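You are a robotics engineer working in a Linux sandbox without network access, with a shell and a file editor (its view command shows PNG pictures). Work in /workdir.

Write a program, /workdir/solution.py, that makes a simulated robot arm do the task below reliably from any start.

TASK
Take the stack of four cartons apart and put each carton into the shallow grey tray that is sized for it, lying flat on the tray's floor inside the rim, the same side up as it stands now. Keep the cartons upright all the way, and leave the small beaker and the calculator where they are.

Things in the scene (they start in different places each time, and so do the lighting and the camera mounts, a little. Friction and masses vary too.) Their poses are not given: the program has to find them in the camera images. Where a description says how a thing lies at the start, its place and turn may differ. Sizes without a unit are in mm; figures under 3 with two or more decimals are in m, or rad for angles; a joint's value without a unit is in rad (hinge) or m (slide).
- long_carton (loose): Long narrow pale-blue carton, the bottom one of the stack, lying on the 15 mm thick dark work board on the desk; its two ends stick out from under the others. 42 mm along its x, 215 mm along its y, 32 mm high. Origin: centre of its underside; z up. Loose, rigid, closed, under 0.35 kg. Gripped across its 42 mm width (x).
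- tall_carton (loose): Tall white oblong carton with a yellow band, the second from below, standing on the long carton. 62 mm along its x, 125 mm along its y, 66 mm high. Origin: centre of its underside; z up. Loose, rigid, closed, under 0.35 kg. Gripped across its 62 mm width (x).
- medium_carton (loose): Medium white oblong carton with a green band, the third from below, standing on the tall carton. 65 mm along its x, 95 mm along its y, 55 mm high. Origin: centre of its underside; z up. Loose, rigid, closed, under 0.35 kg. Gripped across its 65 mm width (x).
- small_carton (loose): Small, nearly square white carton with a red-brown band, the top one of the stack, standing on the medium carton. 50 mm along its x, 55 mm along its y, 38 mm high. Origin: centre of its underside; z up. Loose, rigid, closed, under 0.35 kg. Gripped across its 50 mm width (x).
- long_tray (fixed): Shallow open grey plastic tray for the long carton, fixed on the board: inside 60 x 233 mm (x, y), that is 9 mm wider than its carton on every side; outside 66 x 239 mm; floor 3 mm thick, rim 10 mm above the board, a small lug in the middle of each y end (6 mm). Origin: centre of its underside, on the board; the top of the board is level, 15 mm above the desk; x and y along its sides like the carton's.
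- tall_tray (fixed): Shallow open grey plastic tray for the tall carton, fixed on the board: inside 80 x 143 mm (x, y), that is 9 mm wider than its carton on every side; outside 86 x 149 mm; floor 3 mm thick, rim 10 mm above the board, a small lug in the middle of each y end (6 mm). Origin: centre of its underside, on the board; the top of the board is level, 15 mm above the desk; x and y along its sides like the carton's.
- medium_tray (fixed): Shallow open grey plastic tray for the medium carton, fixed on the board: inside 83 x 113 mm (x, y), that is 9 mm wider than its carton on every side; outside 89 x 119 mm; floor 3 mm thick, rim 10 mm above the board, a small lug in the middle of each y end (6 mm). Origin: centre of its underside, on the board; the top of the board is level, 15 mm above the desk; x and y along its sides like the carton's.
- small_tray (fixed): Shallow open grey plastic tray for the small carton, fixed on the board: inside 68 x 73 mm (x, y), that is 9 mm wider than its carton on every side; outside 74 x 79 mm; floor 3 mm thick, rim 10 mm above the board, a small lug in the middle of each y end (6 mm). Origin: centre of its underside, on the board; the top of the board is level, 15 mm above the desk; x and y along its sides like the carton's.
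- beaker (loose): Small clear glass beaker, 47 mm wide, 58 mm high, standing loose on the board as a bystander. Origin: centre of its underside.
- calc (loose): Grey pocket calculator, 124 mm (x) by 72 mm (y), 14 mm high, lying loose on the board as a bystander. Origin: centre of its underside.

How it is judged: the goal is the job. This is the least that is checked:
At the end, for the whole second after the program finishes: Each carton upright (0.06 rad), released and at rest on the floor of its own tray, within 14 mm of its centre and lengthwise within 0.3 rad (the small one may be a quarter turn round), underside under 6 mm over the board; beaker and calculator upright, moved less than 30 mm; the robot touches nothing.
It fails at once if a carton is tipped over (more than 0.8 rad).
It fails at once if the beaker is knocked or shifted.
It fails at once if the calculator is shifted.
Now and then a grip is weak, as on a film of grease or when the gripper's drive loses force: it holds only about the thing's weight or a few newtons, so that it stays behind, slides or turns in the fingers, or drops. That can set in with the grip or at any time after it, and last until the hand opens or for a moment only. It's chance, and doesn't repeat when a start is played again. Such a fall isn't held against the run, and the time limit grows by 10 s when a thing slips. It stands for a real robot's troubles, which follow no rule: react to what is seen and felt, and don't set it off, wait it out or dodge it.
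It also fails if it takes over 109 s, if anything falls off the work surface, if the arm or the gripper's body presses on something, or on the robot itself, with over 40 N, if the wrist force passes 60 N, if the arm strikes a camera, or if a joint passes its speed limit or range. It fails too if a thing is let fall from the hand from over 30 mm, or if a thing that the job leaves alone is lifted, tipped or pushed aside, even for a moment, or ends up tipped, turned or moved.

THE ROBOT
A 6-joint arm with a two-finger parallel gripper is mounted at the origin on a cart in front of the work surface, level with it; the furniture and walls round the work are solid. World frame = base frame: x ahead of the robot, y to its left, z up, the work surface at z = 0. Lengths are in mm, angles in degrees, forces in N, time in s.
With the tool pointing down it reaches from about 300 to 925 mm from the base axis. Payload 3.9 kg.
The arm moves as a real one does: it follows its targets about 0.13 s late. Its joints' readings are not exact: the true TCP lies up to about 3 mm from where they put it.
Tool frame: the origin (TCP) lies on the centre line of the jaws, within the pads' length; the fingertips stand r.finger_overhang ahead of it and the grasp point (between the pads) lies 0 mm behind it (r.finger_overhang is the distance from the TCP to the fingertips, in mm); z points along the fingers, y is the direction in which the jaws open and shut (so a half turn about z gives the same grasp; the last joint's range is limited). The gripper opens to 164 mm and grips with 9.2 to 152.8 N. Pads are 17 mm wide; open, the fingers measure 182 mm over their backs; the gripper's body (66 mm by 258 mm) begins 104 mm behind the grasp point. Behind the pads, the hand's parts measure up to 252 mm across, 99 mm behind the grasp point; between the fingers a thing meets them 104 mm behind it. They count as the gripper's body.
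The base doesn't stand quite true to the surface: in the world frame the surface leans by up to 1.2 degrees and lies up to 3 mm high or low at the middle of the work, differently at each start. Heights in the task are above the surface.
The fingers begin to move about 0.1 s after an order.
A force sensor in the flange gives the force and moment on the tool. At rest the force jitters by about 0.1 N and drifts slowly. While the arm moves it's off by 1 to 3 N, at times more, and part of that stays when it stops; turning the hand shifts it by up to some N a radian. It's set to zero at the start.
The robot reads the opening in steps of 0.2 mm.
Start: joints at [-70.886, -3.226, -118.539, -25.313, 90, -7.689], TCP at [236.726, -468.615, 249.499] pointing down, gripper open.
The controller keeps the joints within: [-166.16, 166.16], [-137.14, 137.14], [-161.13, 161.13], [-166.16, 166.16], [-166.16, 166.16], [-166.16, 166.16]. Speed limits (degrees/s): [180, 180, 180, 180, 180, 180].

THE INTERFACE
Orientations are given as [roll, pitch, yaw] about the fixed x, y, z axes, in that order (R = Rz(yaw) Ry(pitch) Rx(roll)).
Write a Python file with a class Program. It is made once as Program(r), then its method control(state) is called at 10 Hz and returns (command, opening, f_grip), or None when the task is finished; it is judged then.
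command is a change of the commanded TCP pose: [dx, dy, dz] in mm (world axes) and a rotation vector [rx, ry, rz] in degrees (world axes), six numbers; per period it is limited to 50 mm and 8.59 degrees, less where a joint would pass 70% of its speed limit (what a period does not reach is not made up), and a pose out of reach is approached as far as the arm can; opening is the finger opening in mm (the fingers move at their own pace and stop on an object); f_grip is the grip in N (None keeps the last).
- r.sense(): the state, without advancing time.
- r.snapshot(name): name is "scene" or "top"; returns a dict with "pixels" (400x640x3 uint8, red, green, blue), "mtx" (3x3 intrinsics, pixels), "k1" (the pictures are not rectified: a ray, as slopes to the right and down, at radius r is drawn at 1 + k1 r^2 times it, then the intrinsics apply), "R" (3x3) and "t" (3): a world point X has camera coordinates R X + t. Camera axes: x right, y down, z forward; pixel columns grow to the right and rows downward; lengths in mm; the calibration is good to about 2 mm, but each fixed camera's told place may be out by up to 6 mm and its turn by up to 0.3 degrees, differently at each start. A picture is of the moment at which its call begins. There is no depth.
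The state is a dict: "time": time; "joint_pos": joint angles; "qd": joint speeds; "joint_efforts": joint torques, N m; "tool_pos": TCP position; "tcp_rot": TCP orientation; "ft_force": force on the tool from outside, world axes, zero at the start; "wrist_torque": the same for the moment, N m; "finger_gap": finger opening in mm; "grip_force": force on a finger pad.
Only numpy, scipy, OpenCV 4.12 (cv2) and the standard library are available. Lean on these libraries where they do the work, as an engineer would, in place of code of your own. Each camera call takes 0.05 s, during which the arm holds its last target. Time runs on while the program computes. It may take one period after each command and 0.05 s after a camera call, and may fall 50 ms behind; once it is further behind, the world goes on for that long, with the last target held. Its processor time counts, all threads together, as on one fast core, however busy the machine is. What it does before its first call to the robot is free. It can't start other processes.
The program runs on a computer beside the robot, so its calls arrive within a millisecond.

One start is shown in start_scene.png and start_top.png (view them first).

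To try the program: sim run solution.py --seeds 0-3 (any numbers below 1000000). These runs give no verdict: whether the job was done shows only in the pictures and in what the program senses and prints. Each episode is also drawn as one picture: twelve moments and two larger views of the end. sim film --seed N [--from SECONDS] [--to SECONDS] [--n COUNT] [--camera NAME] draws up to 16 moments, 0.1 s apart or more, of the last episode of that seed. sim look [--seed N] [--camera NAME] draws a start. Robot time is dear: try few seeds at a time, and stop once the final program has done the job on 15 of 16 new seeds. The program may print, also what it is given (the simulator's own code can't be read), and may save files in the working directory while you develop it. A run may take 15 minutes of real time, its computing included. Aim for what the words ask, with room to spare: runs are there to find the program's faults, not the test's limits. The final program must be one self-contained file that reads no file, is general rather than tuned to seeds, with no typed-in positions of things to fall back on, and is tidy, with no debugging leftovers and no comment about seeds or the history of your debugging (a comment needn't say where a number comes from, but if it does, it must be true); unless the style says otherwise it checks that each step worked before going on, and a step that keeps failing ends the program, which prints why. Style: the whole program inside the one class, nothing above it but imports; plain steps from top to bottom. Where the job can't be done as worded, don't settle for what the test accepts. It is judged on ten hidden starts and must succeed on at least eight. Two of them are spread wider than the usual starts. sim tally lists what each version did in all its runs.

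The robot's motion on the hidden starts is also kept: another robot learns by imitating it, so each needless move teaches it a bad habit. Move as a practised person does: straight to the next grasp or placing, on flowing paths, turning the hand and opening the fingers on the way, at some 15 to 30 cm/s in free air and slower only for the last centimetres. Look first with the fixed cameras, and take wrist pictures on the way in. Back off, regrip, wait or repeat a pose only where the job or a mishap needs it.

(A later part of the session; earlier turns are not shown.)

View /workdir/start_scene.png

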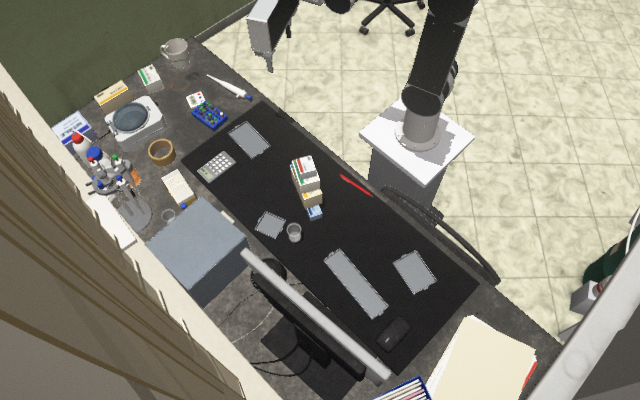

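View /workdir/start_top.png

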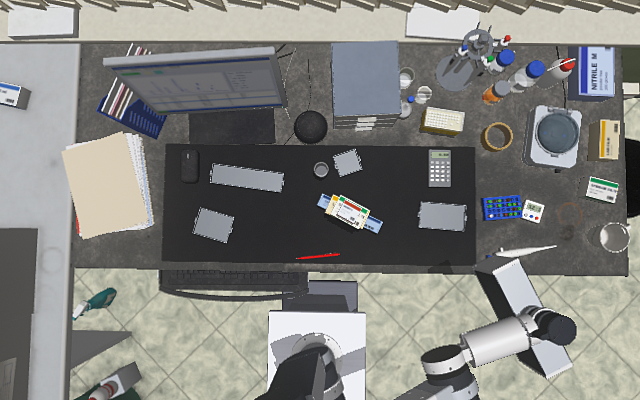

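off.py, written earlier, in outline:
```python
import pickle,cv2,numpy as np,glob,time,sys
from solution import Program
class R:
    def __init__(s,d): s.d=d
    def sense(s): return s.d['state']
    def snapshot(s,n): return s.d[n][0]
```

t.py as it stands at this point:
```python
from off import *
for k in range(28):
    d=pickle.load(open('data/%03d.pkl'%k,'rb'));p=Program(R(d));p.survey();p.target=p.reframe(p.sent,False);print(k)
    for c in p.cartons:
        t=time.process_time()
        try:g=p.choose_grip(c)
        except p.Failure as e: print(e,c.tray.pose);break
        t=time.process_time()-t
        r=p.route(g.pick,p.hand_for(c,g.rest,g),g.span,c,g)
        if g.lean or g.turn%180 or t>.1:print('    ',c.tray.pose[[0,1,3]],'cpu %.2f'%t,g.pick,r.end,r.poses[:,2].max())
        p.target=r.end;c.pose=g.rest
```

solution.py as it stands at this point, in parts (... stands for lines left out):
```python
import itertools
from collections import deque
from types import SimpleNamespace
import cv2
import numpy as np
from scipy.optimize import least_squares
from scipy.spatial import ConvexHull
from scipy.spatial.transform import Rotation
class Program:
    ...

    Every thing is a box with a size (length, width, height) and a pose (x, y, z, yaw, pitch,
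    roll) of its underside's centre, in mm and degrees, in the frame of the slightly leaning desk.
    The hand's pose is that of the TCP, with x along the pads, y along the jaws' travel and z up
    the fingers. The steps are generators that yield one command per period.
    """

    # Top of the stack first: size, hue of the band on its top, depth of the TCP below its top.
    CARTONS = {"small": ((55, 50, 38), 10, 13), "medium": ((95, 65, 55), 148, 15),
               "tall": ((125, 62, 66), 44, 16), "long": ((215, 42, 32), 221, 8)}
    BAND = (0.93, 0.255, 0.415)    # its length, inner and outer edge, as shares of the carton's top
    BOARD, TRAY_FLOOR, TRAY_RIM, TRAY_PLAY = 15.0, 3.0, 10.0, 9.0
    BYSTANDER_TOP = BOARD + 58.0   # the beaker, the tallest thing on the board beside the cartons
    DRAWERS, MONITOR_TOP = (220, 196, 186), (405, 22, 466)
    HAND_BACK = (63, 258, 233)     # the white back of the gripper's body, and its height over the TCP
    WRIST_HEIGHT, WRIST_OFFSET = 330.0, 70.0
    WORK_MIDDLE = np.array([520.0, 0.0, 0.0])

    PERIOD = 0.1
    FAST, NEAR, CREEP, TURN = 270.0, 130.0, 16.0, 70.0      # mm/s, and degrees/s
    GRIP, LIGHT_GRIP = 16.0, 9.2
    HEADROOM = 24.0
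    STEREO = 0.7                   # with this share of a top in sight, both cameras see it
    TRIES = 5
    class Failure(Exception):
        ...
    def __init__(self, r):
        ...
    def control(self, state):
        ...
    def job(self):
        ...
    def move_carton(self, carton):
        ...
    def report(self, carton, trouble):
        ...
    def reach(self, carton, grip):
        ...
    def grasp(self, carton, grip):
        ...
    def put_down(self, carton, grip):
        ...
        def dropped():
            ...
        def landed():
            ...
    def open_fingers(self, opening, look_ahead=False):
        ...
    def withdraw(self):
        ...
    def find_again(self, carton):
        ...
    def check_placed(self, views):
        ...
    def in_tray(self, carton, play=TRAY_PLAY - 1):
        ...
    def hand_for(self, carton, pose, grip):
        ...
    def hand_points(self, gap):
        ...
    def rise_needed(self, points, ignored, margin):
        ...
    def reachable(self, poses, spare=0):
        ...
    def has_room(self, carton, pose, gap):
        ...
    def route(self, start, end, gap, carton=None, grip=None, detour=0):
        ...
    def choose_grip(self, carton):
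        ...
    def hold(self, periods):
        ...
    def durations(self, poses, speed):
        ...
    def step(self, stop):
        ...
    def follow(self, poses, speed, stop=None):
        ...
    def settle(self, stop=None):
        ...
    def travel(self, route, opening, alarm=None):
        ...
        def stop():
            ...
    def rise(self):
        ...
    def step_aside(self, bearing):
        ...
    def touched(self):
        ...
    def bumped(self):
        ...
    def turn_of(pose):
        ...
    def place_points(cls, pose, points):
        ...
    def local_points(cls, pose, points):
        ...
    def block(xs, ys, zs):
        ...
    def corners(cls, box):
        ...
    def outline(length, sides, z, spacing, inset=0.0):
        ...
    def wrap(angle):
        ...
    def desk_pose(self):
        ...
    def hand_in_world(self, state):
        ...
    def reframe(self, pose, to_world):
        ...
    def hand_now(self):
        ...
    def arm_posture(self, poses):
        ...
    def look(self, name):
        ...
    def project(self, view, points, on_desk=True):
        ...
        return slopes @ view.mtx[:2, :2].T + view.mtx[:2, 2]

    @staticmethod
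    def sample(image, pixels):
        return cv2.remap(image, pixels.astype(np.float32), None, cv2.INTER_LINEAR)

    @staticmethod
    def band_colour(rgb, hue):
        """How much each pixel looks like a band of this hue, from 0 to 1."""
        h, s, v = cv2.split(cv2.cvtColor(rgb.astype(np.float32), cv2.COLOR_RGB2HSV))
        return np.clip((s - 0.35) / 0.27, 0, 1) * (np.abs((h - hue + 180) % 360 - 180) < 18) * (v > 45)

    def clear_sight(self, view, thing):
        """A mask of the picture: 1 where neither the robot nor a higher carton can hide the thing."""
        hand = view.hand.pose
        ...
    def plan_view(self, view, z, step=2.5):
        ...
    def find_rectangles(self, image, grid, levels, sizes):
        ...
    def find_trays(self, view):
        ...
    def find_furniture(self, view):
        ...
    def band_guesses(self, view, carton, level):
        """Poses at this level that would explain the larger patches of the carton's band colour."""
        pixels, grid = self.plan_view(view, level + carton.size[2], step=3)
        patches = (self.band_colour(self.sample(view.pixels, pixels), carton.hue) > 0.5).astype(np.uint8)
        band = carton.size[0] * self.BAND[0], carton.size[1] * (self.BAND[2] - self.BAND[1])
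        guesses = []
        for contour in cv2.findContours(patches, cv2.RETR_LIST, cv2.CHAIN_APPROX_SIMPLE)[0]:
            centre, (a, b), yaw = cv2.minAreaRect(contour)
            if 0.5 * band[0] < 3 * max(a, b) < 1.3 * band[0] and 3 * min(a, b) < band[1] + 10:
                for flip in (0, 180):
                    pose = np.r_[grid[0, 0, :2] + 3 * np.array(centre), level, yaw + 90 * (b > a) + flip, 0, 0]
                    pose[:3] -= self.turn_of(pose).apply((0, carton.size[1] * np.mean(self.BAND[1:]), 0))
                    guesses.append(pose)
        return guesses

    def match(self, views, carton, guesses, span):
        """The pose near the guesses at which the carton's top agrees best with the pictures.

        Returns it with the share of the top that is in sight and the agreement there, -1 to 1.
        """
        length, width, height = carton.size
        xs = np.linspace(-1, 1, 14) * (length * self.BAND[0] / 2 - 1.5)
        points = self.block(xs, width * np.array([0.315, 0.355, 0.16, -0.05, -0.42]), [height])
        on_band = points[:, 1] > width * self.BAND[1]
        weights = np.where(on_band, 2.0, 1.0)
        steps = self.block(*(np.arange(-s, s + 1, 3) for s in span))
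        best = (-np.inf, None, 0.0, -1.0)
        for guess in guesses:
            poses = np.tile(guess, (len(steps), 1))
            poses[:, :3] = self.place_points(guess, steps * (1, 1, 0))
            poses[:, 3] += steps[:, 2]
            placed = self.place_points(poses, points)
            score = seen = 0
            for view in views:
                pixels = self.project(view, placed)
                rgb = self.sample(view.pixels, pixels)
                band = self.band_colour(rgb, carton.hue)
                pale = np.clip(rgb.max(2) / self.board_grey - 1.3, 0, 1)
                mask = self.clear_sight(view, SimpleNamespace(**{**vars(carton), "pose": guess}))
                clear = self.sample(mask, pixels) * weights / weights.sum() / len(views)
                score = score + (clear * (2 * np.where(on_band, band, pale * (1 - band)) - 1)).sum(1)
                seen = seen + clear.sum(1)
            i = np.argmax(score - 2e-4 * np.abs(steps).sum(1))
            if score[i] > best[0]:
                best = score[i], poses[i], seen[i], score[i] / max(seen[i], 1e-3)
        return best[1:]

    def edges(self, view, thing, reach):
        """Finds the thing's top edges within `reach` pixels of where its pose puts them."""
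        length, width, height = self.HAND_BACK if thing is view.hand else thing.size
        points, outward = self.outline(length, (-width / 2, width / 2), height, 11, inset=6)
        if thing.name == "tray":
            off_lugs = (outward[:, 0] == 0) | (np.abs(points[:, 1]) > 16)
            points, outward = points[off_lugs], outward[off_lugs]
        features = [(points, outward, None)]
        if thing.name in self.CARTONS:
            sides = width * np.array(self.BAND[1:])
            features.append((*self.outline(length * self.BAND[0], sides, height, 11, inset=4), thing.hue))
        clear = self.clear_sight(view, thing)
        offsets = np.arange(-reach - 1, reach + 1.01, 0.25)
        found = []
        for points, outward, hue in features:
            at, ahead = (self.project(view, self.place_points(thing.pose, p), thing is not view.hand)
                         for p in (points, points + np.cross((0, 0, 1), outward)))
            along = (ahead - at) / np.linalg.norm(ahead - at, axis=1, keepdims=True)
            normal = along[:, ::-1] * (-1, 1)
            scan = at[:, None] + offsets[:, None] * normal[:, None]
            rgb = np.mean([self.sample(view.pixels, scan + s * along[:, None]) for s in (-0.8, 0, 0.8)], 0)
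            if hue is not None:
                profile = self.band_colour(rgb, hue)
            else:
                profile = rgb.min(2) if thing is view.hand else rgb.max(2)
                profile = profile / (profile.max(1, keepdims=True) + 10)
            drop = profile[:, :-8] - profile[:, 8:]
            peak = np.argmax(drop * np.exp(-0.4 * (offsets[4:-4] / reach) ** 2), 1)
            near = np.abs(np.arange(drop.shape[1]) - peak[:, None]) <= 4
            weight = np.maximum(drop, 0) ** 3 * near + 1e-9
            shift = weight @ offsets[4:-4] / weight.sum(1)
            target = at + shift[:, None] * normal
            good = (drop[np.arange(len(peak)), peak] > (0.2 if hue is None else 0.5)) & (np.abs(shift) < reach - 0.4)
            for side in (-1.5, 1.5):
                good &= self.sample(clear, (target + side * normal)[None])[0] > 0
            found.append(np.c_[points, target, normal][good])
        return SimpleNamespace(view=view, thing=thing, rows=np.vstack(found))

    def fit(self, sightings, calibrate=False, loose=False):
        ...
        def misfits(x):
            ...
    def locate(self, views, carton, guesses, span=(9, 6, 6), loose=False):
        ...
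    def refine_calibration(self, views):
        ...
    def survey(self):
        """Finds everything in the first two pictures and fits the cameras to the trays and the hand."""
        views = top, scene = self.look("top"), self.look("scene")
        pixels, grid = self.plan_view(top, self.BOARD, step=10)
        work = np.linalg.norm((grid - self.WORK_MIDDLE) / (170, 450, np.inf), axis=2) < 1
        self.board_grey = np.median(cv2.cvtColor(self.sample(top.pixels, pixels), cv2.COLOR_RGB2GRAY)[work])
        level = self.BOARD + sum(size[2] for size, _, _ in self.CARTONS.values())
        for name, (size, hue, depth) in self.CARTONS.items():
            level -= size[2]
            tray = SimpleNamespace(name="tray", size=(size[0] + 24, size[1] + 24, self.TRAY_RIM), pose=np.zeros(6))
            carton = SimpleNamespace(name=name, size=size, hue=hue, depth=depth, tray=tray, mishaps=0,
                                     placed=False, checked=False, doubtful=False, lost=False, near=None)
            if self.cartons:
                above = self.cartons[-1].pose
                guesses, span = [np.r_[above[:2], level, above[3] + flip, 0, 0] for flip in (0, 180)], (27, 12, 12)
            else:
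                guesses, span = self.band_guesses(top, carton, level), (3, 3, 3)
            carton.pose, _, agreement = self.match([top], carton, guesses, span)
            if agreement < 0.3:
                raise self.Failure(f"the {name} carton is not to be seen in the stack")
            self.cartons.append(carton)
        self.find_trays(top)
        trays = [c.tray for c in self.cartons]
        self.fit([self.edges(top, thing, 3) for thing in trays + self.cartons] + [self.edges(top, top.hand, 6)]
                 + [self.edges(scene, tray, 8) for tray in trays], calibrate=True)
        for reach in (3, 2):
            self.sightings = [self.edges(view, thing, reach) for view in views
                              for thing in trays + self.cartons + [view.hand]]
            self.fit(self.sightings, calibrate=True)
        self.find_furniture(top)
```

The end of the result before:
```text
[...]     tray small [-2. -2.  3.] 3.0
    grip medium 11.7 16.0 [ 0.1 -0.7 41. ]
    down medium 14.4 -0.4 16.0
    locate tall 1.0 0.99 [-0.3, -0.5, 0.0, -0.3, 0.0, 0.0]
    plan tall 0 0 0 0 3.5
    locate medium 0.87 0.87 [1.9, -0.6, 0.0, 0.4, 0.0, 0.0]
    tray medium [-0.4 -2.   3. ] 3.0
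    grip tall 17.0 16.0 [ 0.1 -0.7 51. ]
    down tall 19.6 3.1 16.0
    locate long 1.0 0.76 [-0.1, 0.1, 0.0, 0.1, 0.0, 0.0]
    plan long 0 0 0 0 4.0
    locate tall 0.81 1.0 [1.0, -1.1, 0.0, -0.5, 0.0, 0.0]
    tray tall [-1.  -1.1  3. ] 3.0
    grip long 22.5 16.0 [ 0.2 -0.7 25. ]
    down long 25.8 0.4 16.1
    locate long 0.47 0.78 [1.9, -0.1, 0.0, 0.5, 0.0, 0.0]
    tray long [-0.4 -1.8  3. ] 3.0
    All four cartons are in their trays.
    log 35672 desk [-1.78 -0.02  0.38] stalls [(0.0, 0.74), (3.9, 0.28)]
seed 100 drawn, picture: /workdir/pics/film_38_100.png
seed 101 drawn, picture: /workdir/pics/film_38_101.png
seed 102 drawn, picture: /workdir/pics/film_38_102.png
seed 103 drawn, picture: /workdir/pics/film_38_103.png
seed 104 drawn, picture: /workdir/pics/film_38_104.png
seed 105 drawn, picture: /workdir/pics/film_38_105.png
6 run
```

```bash
cd /workdir; cat > t.py <<'E'
from off import *
from types import SimpleNamespace as NS
np.set_printoptions(precision=2)
C=[]
for f in sorted(glob.glob('logs/*')):
    L,P,cam,desk,cs=pickle.load(open(f,'rb'))
    p=Program(R({'state':L[0][0]}));p.cameras=cam;p.desk=desk;p.cartons=[NS(**c) for c in cs];c=p.cartons[3]
    row=[]
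    for n,st,v in P[-2:]:
        v=NS(**v);pts=p.block(np.linspace(-1,1,14)*98,42*np.array([.315,.355,.16,-.05,-.42]),[32])
        px=p.project(v,p.place_points(c.pose,pts))[None];rgb=p.sample(v.pixels,px);m=p.sample(p.clear_sight(v,c),px).reshape(14,5)
        hsv=cv2.cvtColor(rgb.astype(np.float32),cv2.COLOR_RGB2HSV).reshape(14,5,3)
        print(f,n,m.sum(),*[(hsv[...,i]*m).sum(0)/(m.sum(0)+1e-9) for i in range(3)])
        x,y=p.project(v,c.pose[None,:3])[0].astype(int);im=v.pixels[...,::-1].copy();mk=p.clear_sight(v,c);im[mk!=cv2.erode(mk,None)]=(0,0,255)
        row.append(cv2.resize(im[y-50:y+50,x-50:x+50],None,fx=2.5,fy=2.5))
    C.append(np.vstack(row))
cv2.imwrite('a.png',np.hstack(C))
for H,W in((233,63),(235,63),(237,63),(235,61),(235,65)):
  Program.HAND_BACK=(W,258,H);o=[];res=[]
  for f in sorted(glob.glob('logs/*')):
    L,P,cam,desk,cs=pickle.load(open(f,'rb'))
    class RR:
        finger_overhang=11;i=0
        def sense(s): return {**P[s.i][1],'tool_pos':P[s.i][2]['hand'].pose[:3]}
        def snapshot(s,n): s.i+=1;return {k:P[s.i-1][2][k] for k in('pixels','mtx','k1','R','t')}
    p=Program(RR());p.survey();d0=p.desk[0];vs=(p.look('top'),p.look('scene'));p.refine_calibration(vs);o.append((d0,p.desk[0],p.cameras[0,5],p.cameras[1,5]))
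    for v in vs:
        s=p.edges(v,v.hand,2);q=p.project(v,p.place_points(v.hand.pose,s.rows[:,:3]),False);e=((s.rows[:,3:5]-q)*s.rows[:,5:]).sum(1);end=abs(s.rows[:,0])<31
        res.append((v.index,e[end].mean(),e[~end].mean()))
  res=np.array(res);print(H,W,np.mean(o,0),np.nanmean(res[0::2],0),np.nanmean(res[1::2],0))
E
python3 t.py 2>&1
```

View /workdir/a.png

```text
/workdir/t.py:29: RuntimeWarning: Mean of empty slice.
  res.append((v.index,e[end].mean(),e[~end].mean()))
numpy/_core/_methods.py:144: RuntimeWarning: invalid value encountered in scalar divide
  ret = ret.dtype.type(ret / rcount)
/workdir/t.py:30: RuntimeWarning: Mean of empty slice
  res=np.array(res);print(H,W,np.mean(o,0),np.nanmean(res[0::2],0),np.nanmean(res[1::2],0))
logs/1067.pkl top 45 [218.47 218.05 211.42 211.27 210.48] [0.69 0.68 0.18 0.17 0.17] [111.   111.33 223.67 216.78 234.44]
logs/1067.pkl scene 50 [217.55 217.37 206.77 202.95 202.56] [0.5  0.47 0.14 0.11 0.11] [113.2 115.3 211.8 219.1 223.2]
logs/12834.pkl top 32 [219.83 219.96 211.93 210.99 213.88] [0.68 0.7  0.22 0.21 0.24] [118.67 120.17 222.14 220.29 223.  ]
logs/12834.pkl scene 30 [221.15 220.3  214.91 212.13 212.26] [0.52 0.52 0.24 0.21 0.22] [ 75.33  74.17 130.17 131.33 131.17]
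logs/26805.pkl top 24 [220.12 220.44 216.51 217.43 212.7 ] [0.66 0.68 0.22 0.22 0.22] [120.4 118.  228.8 221.2 237.2]
logs/26805.pkl scene 35 [220.26 220.96 214.26 213.56 212.85] [0.54 0.54 0.23 0.22 0.23] [ 73.29  73.   141.71 151.14 129.29]
logs/32860.pkl top 25 [223.01 223.52 217.17 217.43 216.21] [0.49 0.49 0.24 0.22 0.24] [ 77.8  78.8 139.2 132.  144.8]
logs/32860.pkl scene 35 [220.28 219.9  213.08 211.6  212.58] [0.51 0.5  0.22 0.2  0.22] [119.86 119.29 207.86 219.14 200.71]
logs/35672.pkl top 30 [219.33 219.62 211.68 212.08 207.71] [0.69 0.63 0.22 0.22 0.21] [ 95.67  98.5  177.67 186.5  203.  ]
logs/35672.pkl scene 33 [219.41 220.52 208.6  205.71 209.41] [0.51 0.54 0.17 0.15 0.18] [142.83 136.17 231.43 238.57 224.14]
logs/38496.pkl top 35 [220.92 220.41 213.92 212.22 208.91] [0.54 0.59 0.17 0.16 0.14] [132.86 130.43 233.57 228.   246.29]
logs/38496.pkl scene 40 [218.9  218.41 213.27 209.63 211.05] [0.49 0.46 0.18 0.15 0.16] [107.37 109.62 193.37 201.62 203.25]
logs/6887.pkl top 31 [219.65 219.29 213.58 211.34 208.35] [0.71 0.7  0.24 0.23 0.21] [117.   120.71 235.   223.67 245.2 ]
logs/6887.pkl scene 40 [218.94 219.24 211.79 211.07 209.71] [0.53 0.5  0.25 0.22 0.22] [106.87 112.37 180.12 191.62 189.  ]
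logs/8312.pkl top 35 [219.14 219.41 216.08 216.49 216.23] [0.62 0.6  0.23 0.23 0.24] [ 65.29  66.57 122.   118.14 126.86]
logs/8312.pkl scene 30 [219.04 219.99 212.21 210.49 211.17] [0.49 0.49 0.2  0.18 0.2 ] [119.83 118.17 213.5  223.83 200.17]
233 63 [-0.18 -1.94 -1.35 -3.25] [ 0.    0.35 -0.01] [ 1.   -0.13 -0.13]
235 63 [-0.02 -1.29 -0.74 -2.7 ] [ 0.    0.24 -0.02] [ 1.   -0.07 -0.13]
237 63 [ 0.16 -0.6  -0.1  -2.03] [ 0.    0.11 -0.04] [ 1.   -0.05 -0.12]
235 61 [-0.13 -1.33 -1.36 -3.16] [0.   0.31  nan] [1.   0.12  nan]
235 65 [-0.05 -1.17 -0.35 -2.18] [ 0.    0.27 -0.42] [ 1.   -0.05 -0.47]
```

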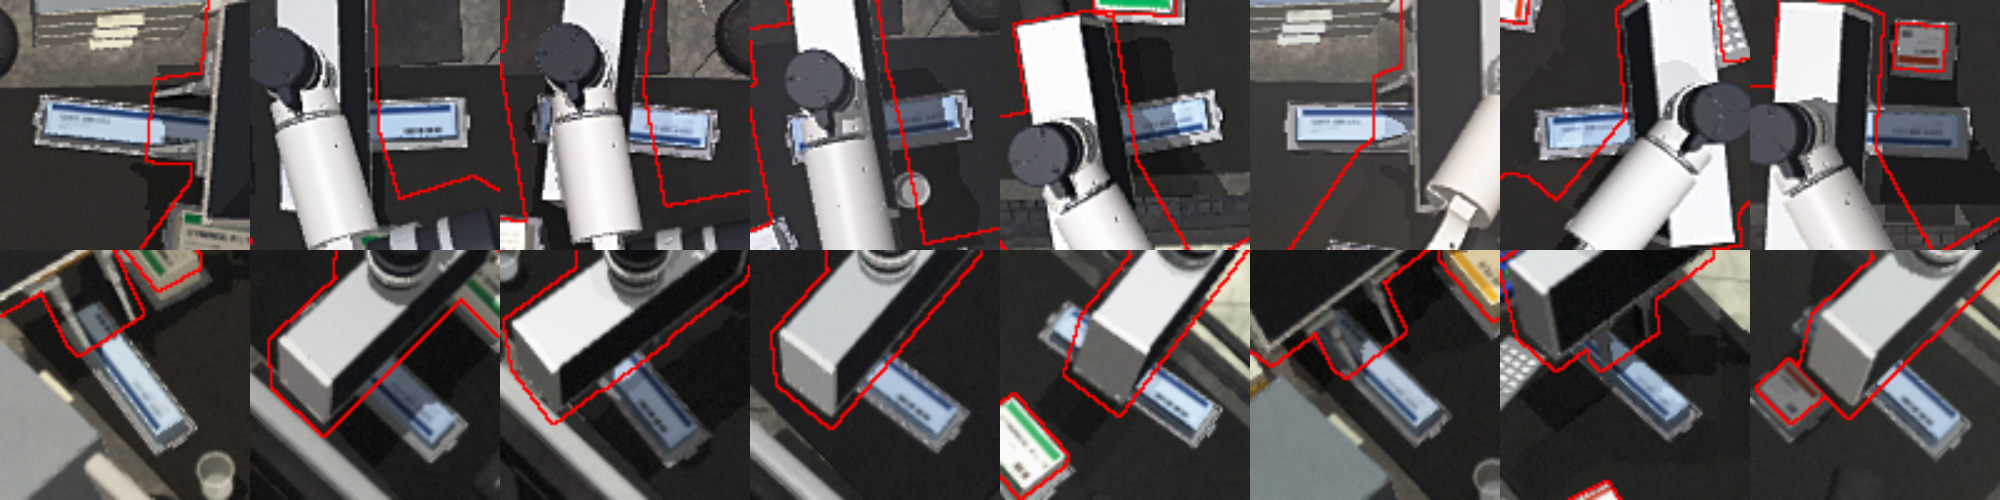

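```bash
cd /workdir; python3 - <<'E'
s=open('solution.py').read()
def rep(a,b,n=1):
    global s
    assert s.count(a)==n,(s.count(a),a)
    s=s.replace(a,b)
rep("(63, 258, 233)","(63, 258, 237)")
i=s.index("    # Top of the stack first");j=s.index("    BAND =")
s=s[:i]+'''    # Top of the stack first: size; hue and least saturation of the band on its top; depth of the grip.
    CARTONS = {"small": ((55, 50, 38), (10, 0.5), 13), "medium": ((95, 65, 55), (148, 0.5), 15),
               "tall": ((125, 62, 66), (44, 0.55), 16), "long": ((215, 42, 32), (221, 0.39), 8)}
'''+s[j:]
rep('''    def band_colour(rgb, hue):
        """How much each pixel looks like a band of this hue, from 0 to 1."""
''','''    def band_colour(rgb, colour):
        """How much each pixel looks like a band of this colour, from 0 to 1."""
        hue, saturation = colour
''')
rep("np.clip((s - 0.35) / 0.27, 0, 1)","np.clip(0.5 + (s - saturation) / 0.22, 0, 1)")
s=s.replace("carton.hue","carton.colour").replace("thing.hue","thing.colour").replace("outward, hue in","outward, colour in").replace("if hue is not None","if colour").replace("self.band_colour(rgb, hue)","self.band_colour(rgb, colour)").replace("(0.2 if hue is None else 0.5)","(0.5 if colour else 0.2)").replace("(size, hue, depth)","(size, colour, depth)").replace("hue=hue","colour=colour")
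open('solution.py','w').write(s)
E
cat > stage.py <<'E'

_Q = Program
class Program(_Q):
    def put_down(s, c, g):
        if getattr(c,'staged',0): return (yield from super().put_down(c,g))
        c.staged=1; rng=np.random.default_rng(int(abs(c.pose[0])*1000)); old=c.pose.copy()
        mode=rng.integers(3); a=rng.uniform(0,6.28)
        d=np.r_[-abs(np.cos(a)),np.sin(a)]*(rng.uniform(22,45) if mode else 15)
        yaw=rng.uniform(-12,12) if mode else 0
        g.rest=g.rest+np.r_[d,0,yaw,0,0]; print('STAGE',c.name,mode,d.round(),round(yaw))
        t=yield from super().put_down(c,g)
        if mode==0: c.pose[:2]-=d; return t
        c.pose=old;c.placed=False
        return 'staged drop'
E
cat solution.py tail.py stage.py > dev2.py; OMP_NUM_THREADS=1 python3 off.py | grep -v "^    {" | cut -c1-60 | tr '\n' '|' | head -c 2500; echo; sim run dev2.py --seeds 103-105 | sed 's/DBG //'
```

```text
0 1.71 [-1.5 -0.7  0.4] [ 2.6 -0.9 -1.4 -0.7  0.2 -0.8] [(ar|1 0.98 [1.4 0.3 0.9] [-0.6 -2.2 -2.6  2.1  2.3  0.4] [(array|2 0.86 [2.3 0.6 0.7] [ 0.3 -1.4 -1.2  3.3 -1.7 -1.7] [(array|3 0.86 [0.8 0.9 0.1] [-1.6  1.3  0.6 -1.8  2.3 -0.4] [(array|4 0.86 [1.3 0.7 0.2] [ 1.5 -0.1 -0.7 -1.9  0.5 -2.2] [(array|5 1.47 [-0.9  0.6  1.1] [-0.1  0.4  2.6 -1.3 -0.3 -3.2] [(ar|6 1.67 [0.9 1.  0.1] [-1.7  2.4  1.8  0.2 -2.1 -2.9] [(array|7 0.98 [0.5 0.1 0.6] [ 0.4 -0.3 -2.1  1.8  0.1  1.2] [(array|8 1.80 [ 2.2 -0.2 -0.5] [ 3.2  0.4 -3.4  0.1 -0.8 -2.7] [(ar|9 1.73 [2.  0.6 0.2] [-1.7 -1.2  0.  -0.9 -1.  -0.4] [(array|10 1.41 [ 4.3 -0.1 -0.2] [ 0.6  0.9 -2.9  2.   0.3 -3.4] [(a|11 1.03 [-2.   0.8 -0.3] [ 1.8  1.1 -0.1  3.8 -0.2  2.3] [(a|12 0.93 [-0.2  0.2  0.7] [-2.4  2.1  0.5 -0.2  0.3 -0. ] [(a|13 0.95 [ 2.   1.2 -0.3] [ 1.2  1.4 -1.5  2.1  0.3 -3.1] [(a|14 1.47 [-0.8  0.2  0.1] [-0.6  4.3  1.2  0.6  3.2 -0.4] [(a|15 0.88 [ 0.4 -0.3  0.5] [ 0.8 -2.5 -2.5  1.3  2.4 -0.8] [(a|16 1.15 [ 1.3 -0.2  0.1] [-2.4  0.6 -1.1  1.9  0.7  0.3] [(a|17 1.09 [ 0.2  0.4 -1.1] [-0.8 -0.   2.8 -3.2 -0.  -3.5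] [(a|18 0.95 [ 0.1  0.1 -0.7] [ 1.6  2.6  1.5 -0.   1.8 -4.3] [(a|19 0.94 [ 2.1 -0.3  0.3] [-0.7 -2.5 -1.2 -0.6 -2.  -2.1] [(a|20 0.97 [ 1.  -0.3  0.4] [-3.5  0.6  0.1  0.1 -2.3  0.4] [(a|21 0.89 [ 1.5  0.7 -0.2] [-0.5  0.8 -2.2  1.2 -1.2 -1.7] [(a|22 0.85 [-1.6  0.8  0.3] [ 2.2  2.8 -0.1 -2.5 -0.3 -2.1] [(a|23 0.87 [0.9 0.5 0.6] [ 0.8  0.7 -1.9 -1.4 -3.  -0.6] [(arra|24 0.92 [ 1.   1.2 -0.2] [ 1.6  1.1 -2.   2.5  1.4 -1.9] [(a|25 0.86 [-0.3  0.2 -0.7] [ 0.7 -1.5 -0.6 -0.5  1.1 -0.7] [(a|26 1.00 [ 0.  -0.4 -0.5] [-1.5 -0.7  0.2 -0.6 -2.3  0.1] [(a|27 1.00 [-0.9 -0.   0.6] [ 0.7 -0.3 -0.7 -1.2  0.1 -1.6] [(a|
seed 103: ran (55.5 s, 1.3 s of it while the program computed)
  peaks (forces smoothed over 0.04 s; joint_speed as a share of its limit): {'wrist_N': 27.23, 'joint_speed': 0.47}
  printed:
    plan small 180 0 0 0 5.3
    grip small 3.7 16.0 [-1.  -0.8 27.1]
    STAGE small 0 [-14.  -5.] 0
    down small 6.3 8.0 16.0
    locate medium 0.84 0.94 [0.0, -0.7, 0.0, -0.0, 0.0, 0.0]
    plan medium 180 0 0 0 3.9
    locate small 0.99 0.93 [-15.5, -6.0, 6.2, 0.6, -6.7, 2.0]
    tray small [-6.  15.5  9.2] 13.3
    9.9 s, small carton: it is not lying flat inside the rim.
    grip medium 10.1 16.0 [ 0.4  0.6 41. ]
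    STAGE medium 2 [-25.  32.] 6
    down medium 12.8 5.7 16.0
    13.4 s, medium carton: staged drop.
    plan small 180 0 0 0 4.8
    grip small 16.9 15.9 [-0.3  0.4 25.8]
    down small 18.9 3.4 15.9
    locate medium 1.0 0.95 [-125.9, 261.9, -88.7, 13.7, -0.6, -2.0]
    tray medium [23.7 32.5  9.3] 10.8
    plan medium 0 0 0 0 3.4
    locate small 1.0 0.87 [0.8, -0.6, 0.0, -0.7, 0.0, 0.0]
    tray small [-0.5 -0.9  3. ] 3.0
    grip medium 23.1 15.9 [ 0.3  0.6 40.9]
    down medium 25.3 1.1 15.7
    locate tall 1.0 0.97 [0.2, -0.6, 0.0, 0.2, 0.0, 0.0]
    plan tall 0 0 0 0 3.8
    locate medium 1.0 0.92 [2.1, -0.5, 0.0, 0.1, 0.0, 0.0]
    tray medium [ 0.2 -2.2  3. ] 3.0
    grip tall 28.1 16.0 [ 0.2  0.6 50.9]
    STAGE tall 2 [-29.  14.] 8
    down tall 30.9 6.2 16.0
    31.5 s, tall carton: staged drop.
    locate tall 1.0 -0.29 [-1.4, -2.7, 0.0, -3.0, 0.0, 0.0]
    locate tall 1.0 0.97 [21.3, 313.0, -22.2, 30.1, -0.5, -1.1]
    tray tall [10.1 28.9  9.8] 11.0
    plan tall 0 0 0 0 2.8
    grip tall 36.6 15.9 [ 0.4  0.3 50.8]
    down tall 38.8 1.2 15.8
    locate long 1.0 0.99 [0.1, -0.3, 0.0, 0.1, 0.0, 0.0]
    plan long 0 0 0 0 4.3
    locate tall 1.0 0.98 [1.8, -0.3, 0.0, 0.1, 0.0, 0.0]
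    tray tall [-0.1 -1.8  3. ] 3.0
    grip long 41.9 16.0 [ 0.6  0.6 24.8]
    STAGE long 1 [-29. -27.] 8
    down long 44.9 8.9 16.0
    45.6 s, long carton: staged drop.
    locate long 0.73 0.39 [-92.7, -275.2, 9.3, 40.9, 0.5, -0.6]
    locate long 1.0 0.94 [-84.6, -314.7, 10.2, 41.0, -0.4, -1.7]
    tray long [-26.2  29.4  10.2] 11.7
    plan long 0 0 0 0 2.7
    grip long 50.8 15.9 [ 0.6  0.2 24.8]
    down long 53.0 1.2 15.9
    locate long 0.52 0.94 [1.0, -1.4, 0.0, 0.0, 0.0, 0.0]
    tray long [-1.5 -0.9  3. ] 3.0
    All four cartons are in their trays.
    log 6887 desk [-2.5  -0.36  0.4 ] stalls [(0.0, 0.72), (20.0, 0.4), (32.4, 0.28), (34.1, 0.32), (46.7, 0.3), (48.2, 0.42)]
seed 104: ran (49.63 s, 1.13 s of it while the program computed)
  peaks (forces smoothed over 0.04 s; joint_speed as a share of its limit): {'wrist_N': 44.07, 'joint_speed': 0.48}
  printed:
    plan small 0 0 0 0 5.9
    grip small 4.2 16.0 [-0.2 -0.3 26.1]
    STAGE small 0 [ -2. -15.] 0
    down small 7.0 7.2 16.0
    locate medium 1.0 0.92 [0.1, -0.1, 0.0, -0.1, 0.0, 0.0]
    plan medium 0 0 0 0 3.9
    locate small 1.0 0.93 [-4.1, -15.1, 2.6, 0.1, 0.5, -4.7]
    tray small [-13.3   7.1   5.6] 7.8
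    10.6 s, small carton: it is not lying flat inside the rim.
    grip medium 10.8 16.0 [ 0.5  0.3 41. ]
    STAGE medium 1 [-11. -23.] 11
    down medium 13.1 7.8 16.0
    13.7 s, medium carton: staged drop.
    plan small 0 0 0 0 4.8
    grip small 17.2 15.7 [ 0.3 -0.6 25.8]
    down small 19.4 1.4 15.4
    locate medium 1.0 0.91 [-86.0, 178.2, -87.9, -2.0, -0.6, -2.1]
    tray medium [-25.5  10.4  10.1] 11.8
    plan medium 0 0 0 0 3.4
    locate small 1.0 0.93 [1.8, -1.2, 0.0, 0.1, 0.0, 0.0]
    tray small [-1.5 -1.5  3. ] 3.0
    grip medium 23.5 15.8 [ 0.4  0.3 41. ]
    down medium 25.7 1.7 15.6
    locate tall 1.0 0.99 [0.1, -0.5, 0.0, 0.2, 0.0, 0.0]
    plan tall 0 0 0 0 3.9
    locate medium 1.0 0.93 [1.6, -0.2, 0.0, 0.3, 0.0, 0.0]
    tray medium [-0.2 -1.6  3. ] 3.0
    grip tall 28.4 15.9 [ 0.5  0.4 51. ]
    STAGE tall 0 [-11.  10.] 0
    down tall 31.3 5.4 15.9
    locate long 1.0 0.97 [-0.2, -0.1, 0.0, -0.0, 0.0, 0.0]
    plan long 0 0 0 0 4.2
    locate tall 1.0 0.99 [-4.6, 7.4, 3.2, 0.1, 0.0, -1.5]
    tray tall [5.6 6.7 6.2] 7.0
    grip long 35.2 16.0 [ 0.5  0.2 24.8]
    STAGE long 2 [ -2. -31.] 8
    down long 37.7 9.1 16.0
    38.5 s, long carton: staged drop.
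    locate long 0.44 -1.0 [-7.1, 4.7, 0.0, 3.0, 0.0, 0.0]
    locate long 1.0 0.98 [95.6, 157.4, 11.0, -1.4, 0.1, -1.3]
    tray long [-32.4   2.4  11. ] 11.7
    plan long 0 0 0 0 3.0
    grip long 44.4 15.9 [ 0.4  0.2 24.8]
    down long 46.9 -2.5 18.7
    locate long 0.46 0.97 [-0.4, -0.9, 0.0, 0.6, 0.0, 0.0]
    tray long [-0.9  0.5  3. ] 3.0
    All four cartons are in their trays.
    log 12834 desk [-0.67  0.9   0.27] stalls [(0.0, 0.68), (3.9, 0.28), (20.4, 0.38), (39.7, 0.35), (41.6, 0.46)]
seed 105: ran (70.34 s, 1.94 s of it while the program computed)
  peaks (forces smoothed over 0.04 s; joint_speed as a share of its limit): {'wrist_N': 29.63, 'joint_speed': 0.54}
  printed:
    plan small 0 0 0 0 5.6
    grip small 4.0 16.0 [ 1.5  0.2 26.9]
    STAGE small 0 [-11. -10.] 0
    down small 7.4 12.4 16.1
    locate medium 1.0 0.95 [-0.2, -0.3, 0.0, 0.2, 0.0, 0.0]
    plan medium 0 0 0 0 4.5
    locate small 1.0 0.9 [-11.2, -11.7, 7.3, 0.3, 1.3, 6.5]
    tray small [-9.1 11.6 10.3] 13.7
    11.7 s, small carton: it is not lying flat inside the rim.
    grip medium 11.9 16.0 [ 0.1 -0.7 41. ]
    STAGE medium 0 [-12.  -9.] 0
    down medium 14.3 5.3 16.0
    locate small 1.0 0.91 [0.0, -0.0, 0.0, 0.1, 0.0, 0.0]
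    plan small 0 0 0 0 4.7
    locate medium 1.0 0.92 [-11.7, -10.0, 3.3, -0.2, 2.4, 1.5]
    tray medium [-10.9  10.8   6.3] 9.0
    19.2 s, medium carton: it is not lying flat inside the rim.
    grip small 19.4 15.8 [-0.6 -0.2 25.9]
    down small 20.0 48.8 0.0
    20.0 s, small carton: it slipped out of the fingers.
    locate small 0.44 0.66 [-3.7, -0.5, 3.6, 2.6, 1.4, 5.4]
    tray small [-9.1 15.3 13.9] 20.3
    plan small 0 0 0 0 1.9
    grip small 22.5 15.8 [-0.7 -0.1 25.9]
    down small 24.4 8.0 15.9
    locate medium 1.0 0.92 [-0.0, -0.1, 0.0, 0.1, 0.0, 0.0]
    plan medium 0 0 0 0 4.6
    locate small 1.0 0.9 [-0.0, -3.3, 3.8, -1.5, 1.1, 2.5]
    tray small [-3.3  0.5  6.8] 8.5
    29.4 s, small carton: it is not lying flat inside the rim.
    grip medium 29.6 16.0 [-0.4 -0.4 40.9]
    down medium 31.7 1.6 15.9
    locate small 1.0 0.89 [0.0, 0.0, 0.0, -0.0, 0.0, 0.0]
    plan small 0 0 0 0 4.6
    locate medium 1.0 0.89 [1.6, -1.5, 0.0, 0.1, 0.0, 0.0]
    tray medium [-1.3 -1.8  3. ] 3.0
    grip small 36.2 15.9 [-0.6 -0.3 25.9]
    down small 36.8 46.2 0.0
    36.8 s, small carton: it slipped out of the fingers.
    locate small 0.59 0.66 [-4.7, 4.0, -0.5, -0.8, -4.3, 1.4]
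    locate small 1.0 0.88 [1.1, -4.6, -0.6, 0.8, 4.6, -1.8]
    tray small [-3.5  4.1  5.7] 7.3
    plan tall 0 0 0 0 4.5
    grip tall 43.1 16.0 [ 0.  -0.6 50.8]
    STAGE tall 2 [-23.   8.] 7
    down tall 45.4 10.8 15.9
    46.1 s, tall carton: staged drop.
    locate tall 0.37 0.89 [-41.3, -230.3, -22.5, 61.2, -1.9, 6.4]
    locate tall 1.0 0.96 [3.8, -3.1, 1.0, 0.3, 2.3, -3.4]
    tray tall [ 3.8 18.2 10.5] 12.5
    plan tall 0 0 0 0 2.6
    grip tall 51.6 15.7 [-0.6 -0.4 50.8]
    down tall 53.5 5.3 15.8
    locate long 1.0 0.98 [-0.0, 0.1, 0.0, 0.1, 0.0, 0.0]
    plan long 0 0 0 0 4.1
    locate tall 0.81 0.98 [-1.1, -3.5, 1.4, -0.3, 1.9, 1.5]
    tray tall [-3.5  0.8  4.4] 7.3
    grip long 57.1 16.0 [ 0.1 -0.6 24.9]
    STAGE long 1 [-27.  27.] 11
    down long 60.1 7.6 16.1
    60.8 s, long carton: staged drop.
    locate long 0.64 0.49 [-184.6, 197.0, 10.0, 79.4, -1.7, 6.8]
    locate long 0.87 0.98 [-14.3, 46.2, 1.9, -0.6, -0.9, -2.2]
    tray long [30.6 19.3 11.9] 18.4
    plan long 0 0 0 0 2.6
    grip long 65.7 15.9 [-0.2 -0.2 24.9]
    down long 67.8 3.3 16.0
    locate long 0.48 0.97 [0.6, 0.3, 0.0, 0.6, 0.0, 0.0]
    tray long [ 0.2 -0.6  3. ] 3.0
    All four cartons are in their trays.
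    log 35672 desk [-0.71 -0.19  0.5 ] stalls [(0.0, 0.58), (3.8, 0.26), (20.9, 0.35), (37.8, 0.3), (39.6, 0.35), (47.0, 0.39), (48.6, 0.47), (54.2, 0.25), (61.9, 0.44), (63.3, 0.46)]
seed 103 drawn, picture: /workdir/pics/film_41_103.png
seed 104 drawn, picture: /workdir/pics/film_41_104.png
seed 105 drawn, picture: /workdir/pics/film_41_105.png
3 run
```

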